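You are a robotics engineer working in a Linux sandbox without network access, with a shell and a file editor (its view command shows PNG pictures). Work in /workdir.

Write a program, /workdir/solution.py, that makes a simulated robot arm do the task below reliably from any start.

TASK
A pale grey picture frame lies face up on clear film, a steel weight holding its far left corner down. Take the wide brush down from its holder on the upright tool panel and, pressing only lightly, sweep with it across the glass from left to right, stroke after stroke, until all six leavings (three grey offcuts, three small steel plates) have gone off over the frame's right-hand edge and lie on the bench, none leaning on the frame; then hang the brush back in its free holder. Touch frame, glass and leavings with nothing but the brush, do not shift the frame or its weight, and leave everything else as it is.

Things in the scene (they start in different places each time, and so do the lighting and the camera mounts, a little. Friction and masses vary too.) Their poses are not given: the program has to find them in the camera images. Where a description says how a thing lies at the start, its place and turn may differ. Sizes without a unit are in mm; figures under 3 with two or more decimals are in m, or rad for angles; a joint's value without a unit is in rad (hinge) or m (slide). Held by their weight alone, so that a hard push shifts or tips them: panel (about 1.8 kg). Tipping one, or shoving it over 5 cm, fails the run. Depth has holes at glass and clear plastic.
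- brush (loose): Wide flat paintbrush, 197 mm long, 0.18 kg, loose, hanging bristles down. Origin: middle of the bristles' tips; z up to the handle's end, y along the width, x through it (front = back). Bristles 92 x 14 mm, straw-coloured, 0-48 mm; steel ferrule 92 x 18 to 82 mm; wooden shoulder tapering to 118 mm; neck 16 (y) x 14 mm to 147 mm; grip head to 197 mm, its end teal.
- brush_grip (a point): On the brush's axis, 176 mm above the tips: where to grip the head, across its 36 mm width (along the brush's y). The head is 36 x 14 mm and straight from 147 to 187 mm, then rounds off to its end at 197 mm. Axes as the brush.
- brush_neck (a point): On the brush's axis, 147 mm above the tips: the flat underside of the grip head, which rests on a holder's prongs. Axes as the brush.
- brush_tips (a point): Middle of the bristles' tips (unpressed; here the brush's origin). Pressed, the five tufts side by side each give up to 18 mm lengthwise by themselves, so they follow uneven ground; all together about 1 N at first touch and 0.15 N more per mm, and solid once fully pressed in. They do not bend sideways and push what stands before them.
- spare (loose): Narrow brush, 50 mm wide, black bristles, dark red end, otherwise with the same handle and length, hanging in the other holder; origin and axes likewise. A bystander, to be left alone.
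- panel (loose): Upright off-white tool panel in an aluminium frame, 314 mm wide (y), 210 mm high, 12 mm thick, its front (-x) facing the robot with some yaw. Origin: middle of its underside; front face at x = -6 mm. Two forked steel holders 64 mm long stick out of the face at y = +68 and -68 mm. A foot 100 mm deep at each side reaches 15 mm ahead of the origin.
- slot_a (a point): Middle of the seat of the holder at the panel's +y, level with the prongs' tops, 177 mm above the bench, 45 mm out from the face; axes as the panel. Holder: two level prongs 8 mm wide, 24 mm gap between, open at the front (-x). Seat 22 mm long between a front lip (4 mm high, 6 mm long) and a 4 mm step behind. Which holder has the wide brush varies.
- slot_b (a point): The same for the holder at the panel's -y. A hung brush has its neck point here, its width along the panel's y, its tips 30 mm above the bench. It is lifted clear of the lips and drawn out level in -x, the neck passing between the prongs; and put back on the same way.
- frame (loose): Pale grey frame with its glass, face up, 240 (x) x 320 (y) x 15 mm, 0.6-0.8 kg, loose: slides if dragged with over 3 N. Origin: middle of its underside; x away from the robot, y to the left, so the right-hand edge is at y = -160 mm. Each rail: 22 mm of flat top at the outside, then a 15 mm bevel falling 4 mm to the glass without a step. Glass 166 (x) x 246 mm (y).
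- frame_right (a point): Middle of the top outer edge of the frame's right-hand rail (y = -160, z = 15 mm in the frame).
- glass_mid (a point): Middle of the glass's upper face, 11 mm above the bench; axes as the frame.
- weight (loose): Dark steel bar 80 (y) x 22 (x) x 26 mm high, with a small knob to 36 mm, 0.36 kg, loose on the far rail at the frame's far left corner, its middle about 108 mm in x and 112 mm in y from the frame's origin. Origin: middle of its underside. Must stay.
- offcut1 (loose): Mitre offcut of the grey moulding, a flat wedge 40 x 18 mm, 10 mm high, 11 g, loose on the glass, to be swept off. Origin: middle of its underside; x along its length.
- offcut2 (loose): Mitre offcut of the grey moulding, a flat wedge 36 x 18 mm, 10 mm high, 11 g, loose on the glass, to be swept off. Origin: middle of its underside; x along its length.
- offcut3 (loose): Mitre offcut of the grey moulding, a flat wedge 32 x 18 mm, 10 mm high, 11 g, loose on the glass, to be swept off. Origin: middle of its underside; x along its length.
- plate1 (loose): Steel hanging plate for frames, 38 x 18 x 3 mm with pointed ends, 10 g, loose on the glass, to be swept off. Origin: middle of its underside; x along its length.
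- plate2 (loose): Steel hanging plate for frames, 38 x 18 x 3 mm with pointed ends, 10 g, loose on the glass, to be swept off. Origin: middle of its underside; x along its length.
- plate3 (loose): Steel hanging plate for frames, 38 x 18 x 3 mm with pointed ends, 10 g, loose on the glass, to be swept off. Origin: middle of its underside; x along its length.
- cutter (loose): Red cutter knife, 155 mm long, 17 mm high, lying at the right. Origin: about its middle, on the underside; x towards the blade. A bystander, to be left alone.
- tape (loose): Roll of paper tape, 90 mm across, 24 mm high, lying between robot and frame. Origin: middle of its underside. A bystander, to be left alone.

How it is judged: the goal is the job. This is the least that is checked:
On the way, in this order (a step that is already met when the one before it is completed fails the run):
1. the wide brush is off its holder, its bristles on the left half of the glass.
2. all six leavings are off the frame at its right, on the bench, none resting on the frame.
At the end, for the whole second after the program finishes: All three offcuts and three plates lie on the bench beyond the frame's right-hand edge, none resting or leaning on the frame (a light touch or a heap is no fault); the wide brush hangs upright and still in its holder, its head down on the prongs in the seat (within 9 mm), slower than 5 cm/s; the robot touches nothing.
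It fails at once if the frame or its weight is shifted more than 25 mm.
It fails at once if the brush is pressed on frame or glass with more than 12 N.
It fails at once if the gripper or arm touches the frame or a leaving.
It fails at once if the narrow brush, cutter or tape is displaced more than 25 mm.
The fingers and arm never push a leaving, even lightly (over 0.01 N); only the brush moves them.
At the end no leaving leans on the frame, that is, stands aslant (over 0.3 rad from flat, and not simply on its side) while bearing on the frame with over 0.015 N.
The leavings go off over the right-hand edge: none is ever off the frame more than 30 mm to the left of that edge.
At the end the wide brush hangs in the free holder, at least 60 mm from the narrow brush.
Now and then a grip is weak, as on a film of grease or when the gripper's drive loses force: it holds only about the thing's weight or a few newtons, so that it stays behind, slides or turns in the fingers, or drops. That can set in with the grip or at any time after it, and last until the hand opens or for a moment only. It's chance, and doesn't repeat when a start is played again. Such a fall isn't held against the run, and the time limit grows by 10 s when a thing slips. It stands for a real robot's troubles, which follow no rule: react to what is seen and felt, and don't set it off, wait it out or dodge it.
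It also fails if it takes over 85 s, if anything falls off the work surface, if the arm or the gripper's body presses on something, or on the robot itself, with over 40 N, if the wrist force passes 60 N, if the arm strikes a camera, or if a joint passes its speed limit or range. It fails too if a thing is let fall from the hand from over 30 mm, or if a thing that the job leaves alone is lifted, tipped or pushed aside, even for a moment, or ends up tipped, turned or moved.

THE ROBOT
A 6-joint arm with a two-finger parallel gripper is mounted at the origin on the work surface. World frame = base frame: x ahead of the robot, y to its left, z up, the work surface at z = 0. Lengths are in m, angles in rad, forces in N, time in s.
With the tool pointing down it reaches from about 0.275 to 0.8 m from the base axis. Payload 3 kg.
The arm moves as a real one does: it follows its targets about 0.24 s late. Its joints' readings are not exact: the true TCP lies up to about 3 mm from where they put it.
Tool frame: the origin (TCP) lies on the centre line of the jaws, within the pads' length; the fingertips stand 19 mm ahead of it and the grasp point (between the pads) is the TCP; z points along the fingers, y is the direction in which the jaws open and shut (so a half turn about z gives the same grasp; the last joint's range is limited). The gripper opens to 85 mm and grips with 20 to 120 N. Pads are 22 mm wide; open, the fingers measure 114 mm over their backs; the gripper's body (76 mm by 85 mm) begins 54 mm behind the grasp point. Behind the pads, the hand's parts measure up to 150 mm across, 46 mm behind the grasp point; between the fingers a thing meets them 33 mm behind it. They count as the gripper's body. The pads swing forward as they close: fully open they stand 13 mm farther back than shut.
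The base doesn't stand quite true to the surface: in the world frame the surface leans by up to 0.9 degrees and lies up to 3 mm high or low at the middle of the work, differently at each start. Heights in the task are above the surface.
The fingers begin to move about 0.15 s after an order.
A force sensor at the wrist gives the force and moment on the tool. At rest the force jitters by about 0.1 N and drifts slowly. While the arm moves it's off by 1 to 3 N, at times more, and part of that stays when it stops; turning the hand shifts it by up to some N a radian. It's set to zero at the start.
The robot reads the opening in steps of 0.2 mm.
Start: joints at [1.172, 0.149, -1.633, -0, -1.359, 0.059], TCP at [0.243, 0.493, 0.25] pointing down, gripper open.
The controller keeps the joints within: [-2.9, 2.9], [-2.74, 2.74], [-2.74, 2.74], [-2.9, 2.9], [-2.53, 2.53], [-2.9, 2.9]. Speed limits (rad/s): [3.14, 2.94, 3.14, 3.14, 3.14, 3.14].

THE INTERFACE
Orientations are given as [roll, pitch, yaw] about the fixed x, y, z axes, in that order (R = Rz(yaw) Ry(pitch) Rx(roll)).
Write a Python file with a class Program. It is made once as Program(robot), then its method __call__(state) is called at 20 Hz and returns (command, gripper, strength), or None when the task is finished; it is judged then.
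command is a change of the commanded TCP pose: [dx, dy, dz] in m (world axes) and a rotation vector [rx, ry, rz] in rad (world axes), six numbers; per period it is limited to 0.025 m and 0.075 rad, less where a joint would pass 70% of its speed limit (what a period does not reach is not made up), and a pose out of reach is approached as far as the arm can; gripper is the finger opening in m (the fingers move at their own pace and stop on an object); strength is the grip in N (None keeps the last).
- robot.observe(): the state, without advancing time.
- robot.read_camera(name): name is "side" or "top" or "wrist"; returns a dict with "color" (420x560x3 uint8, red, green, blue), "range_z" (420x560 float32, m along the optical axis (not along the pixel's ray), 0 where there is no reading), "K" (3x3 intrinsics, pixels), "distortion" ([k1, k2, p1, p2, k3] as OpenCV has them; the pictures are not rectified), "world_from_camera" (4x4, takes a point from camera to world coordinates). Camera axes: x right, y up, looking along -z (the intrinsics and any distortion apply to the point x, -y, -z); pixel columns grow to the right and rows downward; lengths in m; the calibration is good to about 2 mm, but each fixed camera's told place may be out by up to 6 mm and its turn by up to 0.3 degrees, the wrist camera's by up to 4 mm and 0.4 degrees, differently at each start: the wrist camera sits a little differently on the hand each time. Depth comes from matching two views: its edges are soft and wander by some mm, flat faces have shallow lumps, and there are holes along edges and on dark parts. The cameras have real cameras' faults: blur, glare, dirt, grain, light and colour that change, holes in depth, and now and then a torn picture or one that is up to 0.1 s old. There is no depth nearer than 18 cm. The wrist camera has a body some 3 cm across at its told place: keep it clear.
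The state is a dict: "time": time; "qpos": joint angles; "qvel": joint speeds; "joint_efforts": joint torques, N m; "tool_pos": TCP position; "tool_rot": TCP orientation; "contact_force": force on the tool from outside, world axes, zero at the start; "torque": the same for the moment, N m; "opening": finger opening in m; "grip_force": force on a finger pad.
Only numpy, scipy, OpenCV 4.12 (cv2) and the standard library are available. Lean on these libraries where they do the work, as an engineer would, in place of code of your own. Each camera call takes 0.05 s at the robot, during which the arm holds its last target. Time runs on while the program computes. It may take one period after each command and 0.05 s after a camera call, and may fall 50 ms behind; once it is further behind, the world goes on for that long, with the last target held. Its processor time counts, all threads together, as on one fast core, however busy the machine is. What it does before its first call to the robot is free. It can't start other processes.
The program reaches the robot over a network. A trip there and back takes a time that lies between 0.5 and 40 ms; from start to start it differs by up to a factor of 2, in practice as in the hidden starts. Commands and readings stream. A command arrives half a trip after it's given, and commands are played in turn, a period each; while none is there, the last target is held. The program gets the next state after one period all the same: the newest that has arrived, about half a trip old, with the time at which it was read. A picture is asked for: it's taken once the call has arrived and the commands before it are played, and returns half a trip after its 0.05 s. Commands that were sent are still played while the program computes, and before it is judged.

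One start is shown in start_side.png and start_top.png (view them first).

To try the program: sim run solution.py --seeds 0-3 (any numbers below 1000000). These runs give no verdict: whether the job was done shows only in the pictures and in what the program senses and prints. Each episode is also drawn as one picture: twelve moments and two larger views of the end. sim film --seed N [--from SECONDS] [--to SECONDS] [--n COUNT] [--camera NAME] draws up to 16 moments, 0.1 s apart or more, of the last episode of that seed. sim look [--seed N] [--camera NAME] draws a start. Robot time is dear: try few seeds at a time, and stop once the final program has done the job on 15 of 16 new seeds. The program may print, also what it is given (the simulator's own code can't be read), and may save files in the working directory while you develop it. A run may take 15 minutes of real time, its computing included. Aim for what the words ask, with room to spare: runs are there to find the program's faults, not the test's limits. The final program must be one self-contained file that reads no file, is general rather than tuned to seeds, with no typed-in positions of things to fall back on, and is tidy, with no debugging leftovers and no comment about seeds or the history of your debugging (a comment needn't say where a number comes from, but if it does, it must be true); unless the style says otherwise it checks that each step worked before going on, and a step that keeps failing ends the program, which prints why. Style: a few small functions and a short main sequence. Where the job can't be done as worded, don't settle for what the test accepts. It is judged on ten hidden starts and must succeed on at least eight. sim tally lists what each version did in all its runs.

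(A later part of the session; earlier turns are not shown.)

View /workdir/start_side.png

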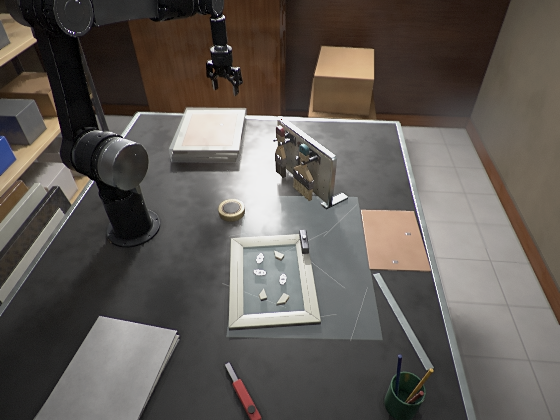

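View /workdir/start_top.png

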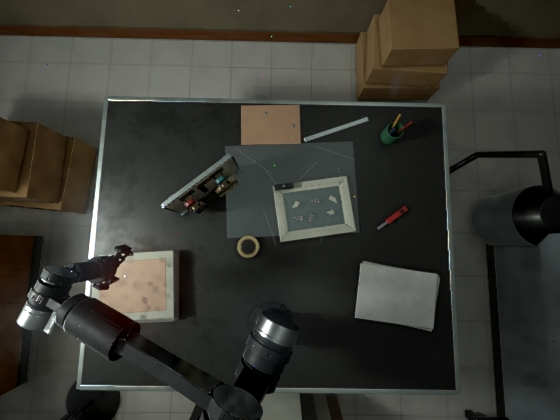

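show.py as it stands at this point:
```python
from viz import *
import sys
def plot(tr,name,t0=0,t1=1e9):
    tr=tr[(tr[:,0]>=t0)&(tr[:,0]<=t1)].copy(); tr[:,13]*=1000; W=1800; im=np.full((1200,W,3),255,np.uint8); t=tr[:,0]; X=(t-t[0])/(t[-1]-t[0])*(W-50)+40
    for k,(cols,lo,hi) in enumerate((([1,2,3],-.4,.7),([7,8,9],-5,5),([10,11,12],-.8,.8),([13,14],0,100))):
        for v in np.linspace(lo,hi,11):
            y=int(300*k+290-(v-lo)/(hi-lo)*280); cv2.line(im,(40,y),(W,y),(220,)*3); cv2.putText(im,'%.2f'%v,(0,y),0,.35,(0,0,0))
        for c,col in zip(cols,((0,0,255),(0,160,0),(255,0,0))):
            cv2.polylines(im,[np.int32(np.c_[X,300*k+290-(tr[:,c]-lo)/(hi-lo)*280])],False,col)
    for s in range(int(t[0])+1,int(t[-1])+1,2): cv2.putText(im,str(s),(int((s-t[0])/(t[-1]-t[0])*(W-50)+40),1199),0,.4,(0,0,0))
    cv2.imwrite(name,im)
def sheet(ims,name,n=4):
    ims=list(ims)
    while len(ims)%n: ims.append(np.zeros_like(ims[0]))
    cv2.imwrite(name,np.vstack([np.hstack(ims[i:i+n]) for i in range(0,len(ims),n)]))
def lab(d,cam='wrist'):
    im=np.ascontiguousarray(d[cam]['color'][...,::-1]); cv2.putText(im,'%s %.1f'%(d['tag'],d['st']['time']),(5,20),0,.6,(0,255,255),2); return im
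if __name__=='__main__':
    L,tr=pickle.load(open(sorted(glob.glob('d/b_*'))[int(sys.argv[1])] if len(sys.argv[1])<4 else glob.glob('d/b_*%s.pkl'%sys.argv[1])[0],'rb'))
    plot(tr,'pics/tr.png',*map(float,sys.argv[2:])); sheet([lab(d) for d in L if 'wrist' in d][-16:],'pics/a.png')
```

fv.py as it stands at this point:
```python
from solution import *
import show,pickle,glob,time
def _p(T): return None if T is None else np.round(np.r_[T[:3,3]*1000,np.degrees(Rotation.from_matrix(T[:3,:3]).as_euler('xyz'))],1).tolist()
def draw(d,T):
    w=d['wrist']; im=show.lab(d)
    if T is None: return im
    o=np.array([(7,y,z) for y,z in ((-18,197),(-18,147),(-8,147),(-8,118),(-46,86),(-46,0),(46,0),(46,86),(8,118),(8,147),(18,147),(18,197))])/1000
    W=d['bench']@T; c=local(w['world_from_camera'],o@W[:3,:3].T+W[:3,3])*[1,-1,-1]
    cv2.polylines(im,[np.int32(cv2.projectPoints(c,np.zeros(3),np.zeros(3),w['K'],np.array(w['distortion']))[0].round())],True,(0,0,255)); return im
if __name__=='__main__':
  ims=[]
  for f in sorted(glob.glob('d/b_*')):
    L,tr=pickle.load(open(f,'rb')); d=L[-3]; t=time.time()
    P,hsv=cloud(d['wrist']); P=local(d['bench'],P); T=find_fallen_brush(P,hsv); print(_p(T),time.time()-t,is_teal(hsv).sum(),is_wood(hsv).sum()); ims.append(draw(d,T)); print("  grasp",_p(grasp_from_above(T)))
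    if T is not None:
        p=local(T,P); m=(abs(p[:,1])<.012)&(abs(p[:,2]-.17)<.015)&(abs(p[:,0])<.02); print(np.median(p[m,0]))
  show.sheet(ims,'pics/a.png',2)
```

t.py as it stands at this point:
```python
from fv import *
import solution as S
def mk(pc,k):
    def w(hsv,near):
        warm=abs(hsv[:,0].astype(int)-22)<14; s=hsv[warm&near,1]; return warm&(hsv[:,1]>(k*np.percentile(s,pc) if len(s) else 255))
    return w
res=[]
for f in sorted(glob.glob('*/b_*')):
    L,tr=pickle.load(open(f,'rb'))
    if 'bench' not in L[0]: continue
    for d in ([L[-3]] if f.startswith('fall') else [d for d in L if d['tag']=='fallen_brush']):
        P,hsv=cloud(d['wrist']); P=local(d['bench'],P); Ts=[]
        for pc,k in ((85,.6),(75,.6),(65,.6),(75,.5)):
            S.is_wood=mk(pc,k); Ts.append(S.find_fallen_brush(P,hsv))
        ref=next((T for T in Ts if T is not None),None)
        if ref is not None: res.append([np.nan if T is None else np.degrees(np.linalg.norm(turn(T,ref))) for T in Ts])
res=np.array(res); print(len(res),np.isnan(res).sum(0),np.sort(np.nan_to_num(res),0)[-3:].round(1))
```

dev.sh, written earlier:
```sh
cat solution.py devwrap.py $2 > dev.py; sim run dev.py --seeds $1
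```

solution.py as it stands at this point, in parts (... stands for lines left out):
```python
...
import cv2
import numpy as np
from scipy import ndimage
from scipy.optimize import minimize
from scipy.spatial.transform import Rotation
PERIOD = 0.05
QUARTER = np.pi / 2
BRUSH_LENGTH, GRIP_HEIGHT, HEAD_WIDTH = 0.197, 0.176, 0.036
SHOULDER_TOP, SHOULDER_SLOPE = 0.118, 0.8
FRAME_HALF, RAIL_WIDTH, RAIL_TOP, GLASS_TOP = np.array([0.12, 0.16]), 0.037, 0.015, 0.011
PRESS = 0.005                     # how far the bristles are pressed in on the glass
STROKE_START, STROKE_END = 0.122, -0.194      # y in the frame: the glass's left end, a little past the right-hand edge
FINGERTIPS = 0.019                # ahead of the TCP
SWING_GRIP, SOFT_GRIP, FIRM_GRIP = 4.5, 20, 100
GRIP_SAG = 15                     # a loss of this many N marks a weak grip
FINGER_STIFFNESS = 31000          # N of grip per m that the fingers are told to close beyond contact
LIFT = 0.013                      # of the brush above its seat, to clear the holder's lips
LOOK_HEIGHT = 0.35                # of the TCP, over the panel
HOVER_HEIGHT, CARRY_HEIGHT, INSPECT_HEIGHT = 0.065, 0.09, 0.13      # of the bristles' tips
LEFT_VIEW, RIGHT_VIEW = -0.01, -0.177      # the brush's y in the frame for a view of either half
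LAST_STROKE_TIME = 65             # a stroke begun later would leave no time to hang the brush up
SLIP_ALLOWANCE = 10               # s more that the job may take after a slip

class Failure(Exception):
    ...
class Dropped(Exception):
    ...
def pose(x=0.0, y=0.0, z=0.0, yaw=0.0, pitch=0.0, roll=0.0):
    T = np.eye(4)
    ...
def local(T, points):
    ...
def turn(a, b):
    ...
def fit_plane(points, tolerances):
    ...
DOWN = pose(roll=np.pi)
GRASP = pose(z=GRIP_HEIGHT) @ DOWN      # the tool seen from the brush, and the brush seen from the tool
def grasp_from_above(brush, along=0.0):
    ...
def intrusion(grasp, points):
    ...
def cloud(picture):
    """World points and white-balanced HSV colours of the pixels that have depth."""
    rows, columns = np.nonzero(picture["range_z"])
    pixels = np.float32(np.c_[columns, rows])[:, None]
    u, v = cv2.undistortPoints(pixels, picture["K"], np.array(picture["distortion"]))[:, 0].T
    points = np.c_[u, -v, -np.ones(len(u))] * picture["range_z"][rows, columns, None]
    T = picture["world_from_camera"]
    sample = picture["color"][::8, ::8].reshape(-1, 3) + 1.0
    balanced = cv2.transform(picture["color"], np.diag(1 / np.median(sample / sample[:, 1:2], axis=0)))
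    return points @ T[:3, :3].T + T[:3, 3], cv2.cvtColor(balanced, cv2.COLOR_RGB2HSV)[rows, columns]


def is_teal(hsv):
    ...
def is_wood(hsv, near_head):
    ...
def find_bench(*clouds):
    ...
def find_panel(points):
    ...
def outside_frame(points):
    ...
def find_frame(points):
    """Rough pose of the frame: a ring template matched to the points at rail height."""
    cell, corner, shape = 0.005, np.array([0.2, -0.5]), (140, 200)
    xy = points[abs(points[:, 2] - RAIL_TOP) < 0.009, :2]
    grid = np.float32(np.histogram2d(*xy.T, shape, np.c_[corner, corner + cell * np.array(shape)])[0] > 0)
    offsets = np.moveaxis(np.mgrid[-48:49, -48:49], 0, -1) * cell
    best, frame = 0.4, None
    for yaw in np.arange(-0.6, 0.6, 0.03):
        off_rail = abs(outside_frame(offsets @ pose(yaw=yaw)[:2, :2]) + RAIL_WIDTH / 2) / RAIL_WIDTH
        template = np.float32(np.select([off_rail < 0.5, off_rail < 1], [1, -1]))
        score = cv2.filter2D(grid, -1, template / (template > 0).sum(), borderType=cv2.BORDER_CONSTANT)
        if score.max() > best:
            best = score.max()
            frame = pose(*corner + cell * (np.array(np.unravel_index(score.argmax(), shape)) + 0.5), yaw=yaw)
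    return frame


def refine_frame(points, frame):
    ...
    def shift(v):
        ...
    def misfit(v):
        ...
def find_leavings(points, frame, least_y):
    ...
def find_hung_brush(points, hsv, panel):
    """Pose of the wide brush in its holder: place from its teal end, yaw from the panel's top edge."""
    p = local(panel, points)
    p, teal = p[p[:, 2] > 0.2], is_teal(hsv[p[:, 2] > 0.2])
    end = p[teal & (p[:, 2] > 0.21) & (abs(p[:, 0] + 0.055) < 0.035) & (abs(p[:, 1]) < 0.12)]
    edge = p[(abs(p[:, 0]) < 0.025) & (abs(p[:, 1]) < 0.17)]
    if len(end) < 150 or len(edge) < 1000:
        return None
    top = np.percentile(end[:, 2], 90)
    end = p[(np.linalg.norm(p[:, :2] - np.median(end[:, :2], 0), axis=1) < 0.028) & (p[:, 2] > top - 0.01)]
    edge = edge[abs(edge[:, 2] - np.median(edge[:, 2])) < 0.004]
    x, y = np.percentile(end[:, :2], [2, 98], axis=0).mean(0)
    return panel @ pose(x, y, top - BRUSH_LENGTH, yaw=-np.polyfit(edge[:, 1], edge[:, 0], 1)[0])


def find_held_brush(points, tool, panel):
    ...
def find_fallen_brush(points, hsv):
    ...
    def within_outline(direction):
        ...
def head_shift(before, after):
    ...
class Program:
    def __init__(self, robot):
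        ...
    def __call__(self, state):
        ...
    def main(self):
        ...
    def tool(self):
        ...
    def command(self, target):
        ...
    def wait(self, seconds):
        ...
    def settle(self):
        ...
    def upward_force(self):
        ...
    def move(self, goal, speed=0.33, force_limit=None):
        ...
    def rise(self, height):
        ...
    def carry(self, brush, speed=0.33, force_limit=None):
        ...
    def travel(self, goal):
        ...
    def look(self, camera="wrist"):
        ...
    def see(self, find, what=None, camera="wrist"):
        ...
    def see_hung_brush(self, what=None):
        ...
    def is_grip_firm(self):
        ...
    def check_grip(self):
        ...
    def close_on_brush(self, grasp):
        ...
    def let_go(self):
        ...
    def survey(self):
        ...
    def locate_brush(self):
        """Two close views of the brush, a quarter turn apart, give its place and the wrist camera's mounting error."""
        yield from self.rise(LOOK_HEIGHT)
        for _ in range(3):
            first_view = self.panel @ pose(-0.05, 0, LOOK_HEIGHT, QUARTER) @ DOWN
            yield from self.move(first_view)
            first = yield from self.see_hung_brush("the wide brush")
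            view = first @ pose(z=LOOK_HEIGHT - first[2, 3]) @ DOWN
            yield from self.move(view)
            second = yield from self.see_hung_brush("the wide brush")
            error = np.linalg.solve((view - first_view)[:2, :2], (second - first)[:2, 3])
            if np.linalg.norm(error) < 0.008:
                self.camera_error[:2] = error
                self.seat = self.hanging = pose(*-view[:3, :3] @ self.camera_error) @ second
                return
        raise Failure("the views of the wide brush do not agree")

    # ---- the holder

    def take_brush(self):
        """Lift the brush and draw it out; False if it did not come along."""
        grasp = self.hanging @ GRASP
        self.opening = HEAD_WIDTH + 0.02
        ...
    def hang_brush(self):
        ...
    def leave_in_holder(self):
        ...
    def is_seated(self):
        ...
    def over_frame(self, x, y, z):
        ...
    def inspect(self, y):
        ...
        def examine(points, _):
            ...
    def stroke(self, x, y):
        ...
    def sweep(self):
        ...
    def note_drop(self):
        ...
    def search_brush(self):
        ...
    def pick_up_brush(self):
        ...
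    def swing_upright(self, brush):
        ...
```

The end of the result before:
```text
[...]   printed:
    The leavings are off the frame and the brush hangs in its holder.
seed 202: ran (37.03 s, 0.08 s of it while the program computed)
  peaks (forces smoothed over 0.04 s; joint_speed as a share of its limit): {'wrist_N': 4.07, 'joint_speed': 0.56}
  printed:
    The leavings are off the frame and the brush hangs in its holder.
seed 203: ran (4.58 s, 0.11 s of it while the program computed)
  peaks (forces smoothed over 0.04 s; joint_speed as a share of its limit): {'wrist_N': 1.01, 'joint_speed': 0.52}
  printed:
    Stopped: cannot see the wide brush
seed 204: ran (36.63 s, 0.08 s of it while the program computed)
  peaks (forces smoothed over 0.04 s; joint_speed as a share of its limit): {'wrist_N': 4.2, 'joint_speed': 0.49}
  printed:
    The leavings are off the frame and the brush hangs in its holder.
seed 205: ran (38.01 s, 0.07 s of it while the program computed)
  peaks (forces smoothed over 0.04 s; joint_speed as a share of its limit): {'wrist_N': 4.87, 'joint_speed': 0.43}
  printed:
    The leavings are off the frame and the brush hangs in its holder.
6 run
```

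```bash
cd /workdir; bash dev.sh 203 | grep -v drawn; python3 - <<'E'
from show import *
import solution as S
ims=[]
for f,tag in zip(sorted(glob.glob('d/b_*')),('fallen_brush','hung_brush')):
    L,tr=pickle.load(open(f,'rb')); d=[d for d in L if d['tag']==tag][-1]
    w=d['wrist']; P,hsv=S.cloud(w); P=S.local(d['bench'],P); r,c=np.nonzero(w['range_z']); m=np.zeros((420,560,3),np.uint8); m[r,c]=60
    t=S.is_teal(hsv); m[r[t],c[t]]=(255,255,0); wm=abs(hsv[:,0].astype(int)-22)<14; m[r[wm],c[wm],2]=np.clip(hsv[wm,1].astype(int)*4,0,255); ims+=[lab(d),m,hmap(cloud(w),0,.25)]
    print(t.sum(),np.median(S.local(d['panel'],P[t]),0) if t.any() else None,d['panel'][:3,3],d['bench'][:3,3])
sheet(ims,'pics/a.png',3)
E
```

View /workdir/pics/a.png

```text
seed 203: ran (7.06 s, 0.07 s of it while the program computed)
  peaks (forces smoothed over 0.04 s; joint_speed as a share of its limit): {'wrist_N': 1.02, 'joint_speed': 0.52}
  printed:
    2.5 find_hung_brush None
    2.7 find_hung_brush None
    2.9 find_hung_brush [362.6, 396.3, 19.9, 0.0, 0.0, 27.7]
    5.1 find_hung_brush None
    5.2 find_hung_brush None
    5.4 find_hung_brush None
    5.6 find_hung_brush None
    Stopped: cannot see the wide brush
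    /workdir/d/b_1799216648092.pkl
1 run
626 [-0.31479135 -0.71422242  0.016378  ] [0.55658729 0.42611386 0.        ] [ 0.          0.         -0.00417006]
1165 [-0.0434538   0.06666965  0.21343415] [0.43296608 0.35826587 0.        ] [0.         0.         0.00515331]
```

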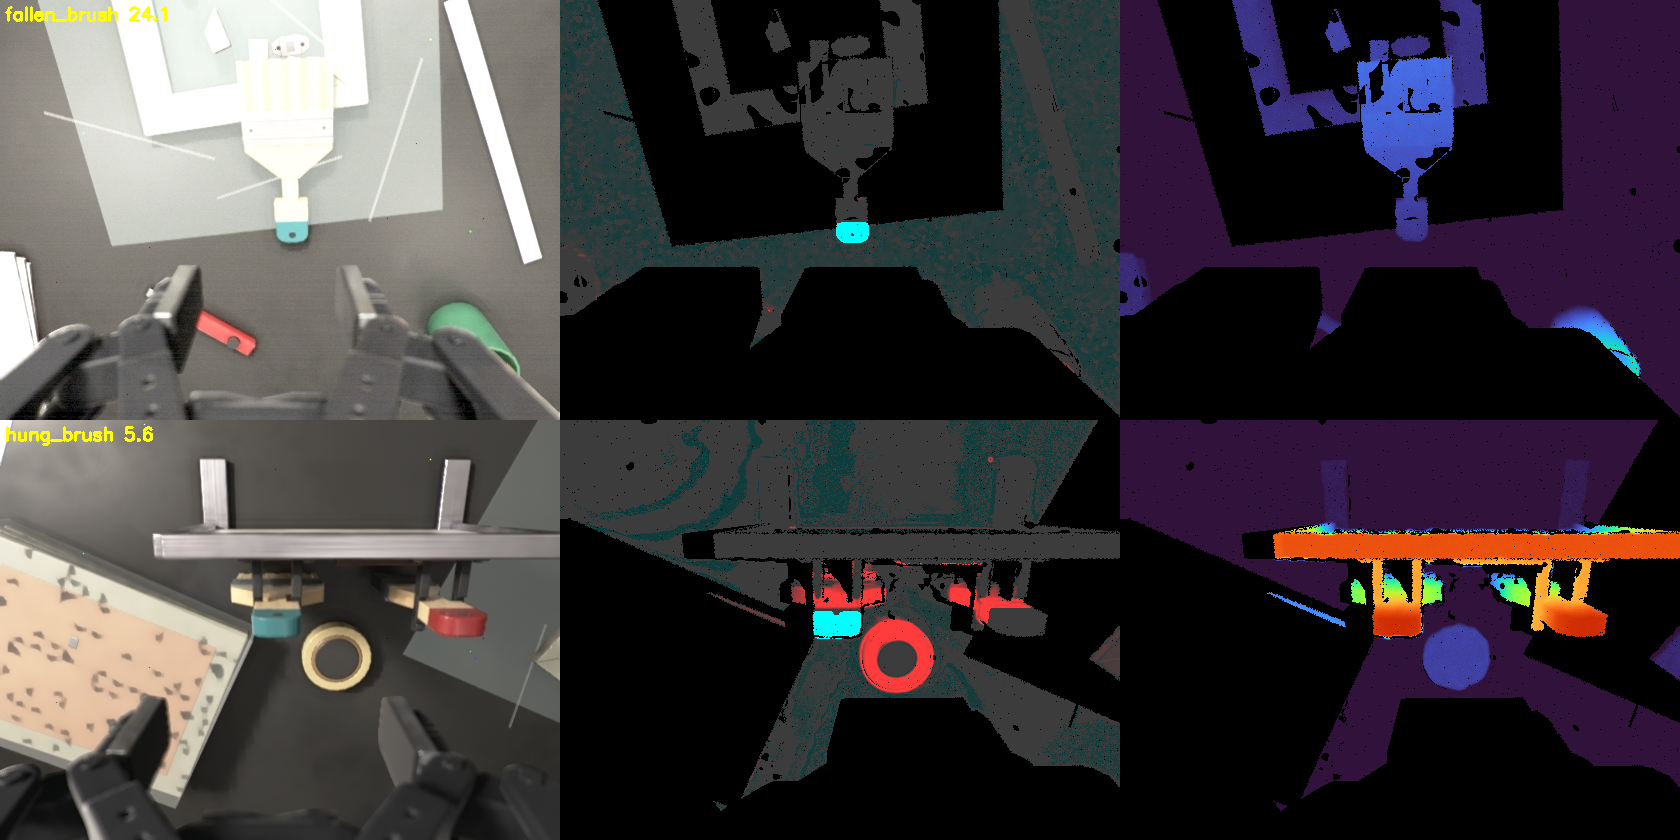

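```bash
cd /workdir; python3 - <<'E'
s=open('solution.py').read()
a=s.index("    p = local(panel, points)\n    p, teal"); b=s.index("    x, y = np.percentile(end[:, :2], [2, 98]")
s=s[:a]+'''    p = local(panel, points)
    edge = p[(abs(p[:, 0]) < 0.025) & (abs(p[:, 1]) < 0.17) & (p[:, 2] > 0.18)]
    if len(edge) < 1000:
        return None
    level = np.percentile(edge[:, 2], 70)
    edge = edge[abs(edge[:, 2] - level) < 0.004]
    end = p[is_teal(hsv) & (p[:, 2] > level) & (abs(p[:, 0] + 0.055) < 0.035) & (abs(p[:, 1]) < 0.12)]
    if len(end) < 150:
        return None
    top = np.percentile(end[:, 2], 90)
    end = p[(np.linalg.norm(p[:, :2] - np.median(end[:, :2], 0), axis=1) < 0.028) & (p[:, 2] > top - 0.01)]
'''+s[b:]
s=s.replace('''    return points @ T[:3, :3].T + T[:3, 3], cv2.cvtColor(balanced, cv2.COLOR_RGB2HSV)[rows, columns]
''','''    clipped = picture["color"][..., 0] > 245
    balanced[clipped] = picture["color"][clipped]
    return points @ T[:3, :3].T + T[:3, 3], cv2.cvtColor(balanced, cv2.COLOR_RGB2HSV)[rows, columns]
''')
s=s.replace('''    xy = points[abs(points[:, 2] - RAIL_TOP) < 0.009, :2]
''','''    bench_level = np.median(points[abs(points[:, 2]) < 0.02, 2])
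    xy = points[abs(points[:, 2] - bench_level - RAIL_TOP) < 0.009, :2]
''')
s=s.replace('''                self.camera_error[:2] = error
                self.seat = self.hanging = pose(*-view[:3, :3] @ self.camera_error) @ second
                return
        raise Failure("the views of the wide brush do not agree")
''','''                break
        else:
            raise Failure("the views of the wide brush do not agree")
        self.camera_error[:2] = error
        drop = pose(z=SEAT_HEIGHT - second[2, 3])        # the wrist camera tells the bench's height best
        self.bench, self.target = self.bench @ np.linalg.inv(drop), drop @ self.target
        self.seat = self.hanging = drop @ pose(*-view[:3, :3] @ self.camera_error) @ second
''')
s=s.replace("LIFT = 0.013 ","SEAT_HEIGHT = 0.03                # of a hung brush's tips above the bench\nLIFT = 0.013 ")
open('solution.py','w').write(s)
E
cat > t.py <<'E'
from fv import *
n=bad=0; dev=[]; fr=[]; fb=[]
for f in sorted(glob.glob('*/b_*')):
    L,tr=pickle.load(open(f,'rb'))
    if 'bench' not in L[0]: continue
    B=L[-1]['bench']; F=find_frame(local(B,cloud(L[0]['top'])[0]))
    if L[-1]['frame'] is not None: fr.append(np.linalg.norm((F-L[-1]['frame'])[:2,3]))
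    for d in L:
        if d['tag']=='hung_brush' and d['st']['time']<7:
            P,hsv=cloud(d['wrist']); P=local(d['bench'],P); Ts=[find_hung_brush(P+[0,0,dz],hsv,d['panel']) for dz in (0,-.012,.012)]; n+=1
            if any(T is None for T in Ts): bad+=1; print(f,d['st']['time'],[T is None for T in Ts])
            else: dev.append(max(np.linalg.norm((T-Ts[0])[:2,3]) for T in Ts))
        if d['tag']=='fallen_brush':
            P,hsv=cloud(d['wrist']); P=local(d['bench'],P); T=find_fallen_brush(P,hsv)
            if T is None and is_teal(hsv).sum()>100: print('fallen miss',f,d['st']['time'])
            if '505426' in f or '143811' in f: print(f[-10:],round(d['st']['time'],1),__import__('fv')._p(T))
print(n,bad,max(dev),'frame err',max(fr))
E
python3 t.py; awk 'length>120' solution.py
```

```text
505426.pkl 21.3 [623.6, -172.1, 32.4, 162.4, -82.5, -76.4]
505426.pkl 23.6 [616.7, -171.7, 33.0, 166.4, -82.5, -79.7]
505426.pkl 23.8 [616.3, -173.3, 32.0, 165.7, -82.6, -78.8]
505426.pkl 23.9 [617.9, -171.7, 32.1, 155.2, -82.2, -68.9]
505426.pkl 24.1 [615.2, -171.7, 32.4, 169.5, -82.8, -82.2]
143811.pkl 21.3 [623.4, -173.6, 32.2, 159.9, -82.4, -75.2]
143811.pkl 21.5 [623.8, -173.5, 32.3, 161.8, -82.3, -77.2]
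143811.pkl 21.6 [624.5, -173.7, 32.2, 159.2, -82.3, -74.9]
143811.pkl 21.8 [620.8, -172.6, 32.4, 167.3, -82.6, -81.9]
143811.pkl 23.2 None
143811.pkl 23.3 None
143811.pkl 23.5 None
143811.pkl 23.7 None
143811.pkl 25.3 [627.8, -174.0, 30.6, 155.4, -82.6, -72.1]
143811.pkl 25.5 [627.5, -173.4, 31.2, 154.5, -82.4, -71.1]
143811.pkl 25.7 [626.1, -173.1, 31.2, 154.0, -82.3, -70.1]
143811.pkl 25.8 [628.6, -173.5, 31.3, 152.1, -82.2, -68.9]
67 0 1.5783343951814432e-05 frame err 0.01304979327675272
```

```bash
cd /workdir; cat > h3.py <<'E'

_P2=Program
class Program(_P2):
    def main(s):
        yield from s.survey(); yield from s.locate_brush()
        print('OK t=%.1f'%s.state['time'],(s.camera_error*1000).round(1),(local(s.panel,s.seat[:3,3])*1000).round(0),round(s.bench[2,3]*1000,1))
E
cat solution.py h3.py > v.py; sim run v.py --seeds 203,300-314 | grep "OK\|Stopped\|Error"; mv d/b_* old/; bash dev.sh 120 h.py | grep -v "refine\|held_brush\|drawn"
```

```text
    OK t=4.7 [-0.5  0.3  0. ] [-43.  69.  30.] -5.9
    OK t=4.8 [0.4 3.7 0. ] [-45. -63.  30.] -2.2
    OK t=4.9 [-1.4 -2.3  0. ] [-41.  70.  30.] 4.8
    OK t=4.7 [-3.8 -0.   0. ] [-47.  75.  30.] -3.4
    OK t=5.1 [2.2 1.6 0. ] [-45.  75.  30.] -0.1
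    OK t=4.8 [ 2.8 -2.1  0. ] [-44.  65.  30.] 4.1
    OK t=5.0 [1.9 2.4 0. ] [-52. -73.  30.] -1.3
    OK t=4.7 [0.1 2.5 0. ] [-47. -65.  30.] 5.6
    OK t=4.9 [3.2 5.1 0. ] [-49. -71.  30.] 1.9
    OK t=5.1 [ 3.9 -3.3  0. ] [-40.  71.  30.] -6.4
    OK t=4.9 [ 1.7 -1.6  0. ] [-51.  78.  30.] -1.9
    OK t=4.7 [3.5 0.4 0. ] [-50. -62.  30.] 1.1
    OK t=4.9 [ 1.4 -1.1  0. ] [-46.  68.  30.] -4.4
    OK t=4.6 [1.7 3.8 0. ] [-40. -61.  30.] 3.7
    OK t=4.7 [ 3.9 -1.2  0. ] [-48.  67.  30.] -6.9
    OK t=5.1 [3.5 0.1 0. ] [-46. -67.  30.] -1.1
seed 120: ran (95.33 s, 0.07 s of it while the program computed)
  peaks (forces smoothed over 0.04 s; joint_speed as a share of its limit): {'wrist_N': 9.02, 'joint_speed': 0.48}
  printed:
    2.6 find_hung_brush [484.0, 473.7, 36.4, 0.0, 0.0, 28.0]
    4.7 find_hung_brush [486.3, 475.7, 35.6, 0.0, 0.0, 27.6]
    test drop at 17.0
    The grip did not hold in the holder.
    10.3 find_hung_brush [486.3, 475.3, 30.1, 0.0, 0.0, 27.7]
    The brush has dropped.
    20.9 find_fallen_brush [549.4, -29.8, 19.7, 120.4, -89.2, -61.9]
    22.8 find_fallen_brush [545.1, -29.0, 21.5, 152.2, -88.7, -92.8]
    39.3 find_hung_brush [486.0, 474.7, 30.1, 0.0, 0.0, 27.7]
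    47.0 find_leavings [[-62, -30, -36, 2], [-34, 108, -10, 130], [12, 28, 36, 64], [22, -28, 48, 8]]
    61.2 find_leavings []
    62.6 find_leavings [[-32, 94, -22, 128]]
    70.2 find_leavings []
    71.6 find_leavings []
    83.5 find_hung_brush [486.7, 475.6, 34.1, 0.0, 0.0, 25.8]
    /workdir/d/b_1799216905920.pkl
1 run
```

```bash
cd /workdir; python3 - <<'E'
from show import *
from solution import *
L,tr=pickle.load(open(glob.glob('d/b_*905920*')[0],'rb')); plot(tr,'pics/tr.png',70,95)
W=[d for d in L if d['st']['time']>71.5]; sheet([lab(d) for d in W],'pics/a.png')
for d in W: print(round(d['st']['time'],1),d['tag'],None if d['held'] is None else (((d['held']@GRASP)[:3,3]*1000).round(1),np.degrees(turn(GRASP,d['held']))[1].round(1)),round(d['st']['grip_force']))
E
```

View /workdir/pics/a.png

View /workdir/pics/tr.png

```text
71.6 leavings (array([-0.3, -0.1,  0. ]), np.float64(0.7)) 103
71.6 held_brush (array([-0.3, -0.1,  0. ]), np.float64(0.7)) 103
74.6 held_brush (array([ 0.1, -0.1,  0.3]), np.float64(0.7)) 103
78.3 held_brush (array([0.8, 3.7, 3.3]), np.float64(0.3)) 103
83.5 hung_brush None 0
85.8 wrist None 25
87.0 wrist None 102
88.8 held_brush (array([ 0., -0.,  0.]), np.float64(0.0)) 102
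90.7 held_brush (array([-0.5, -0.7,  1.2]), np.float64(-0.5)) 102
```

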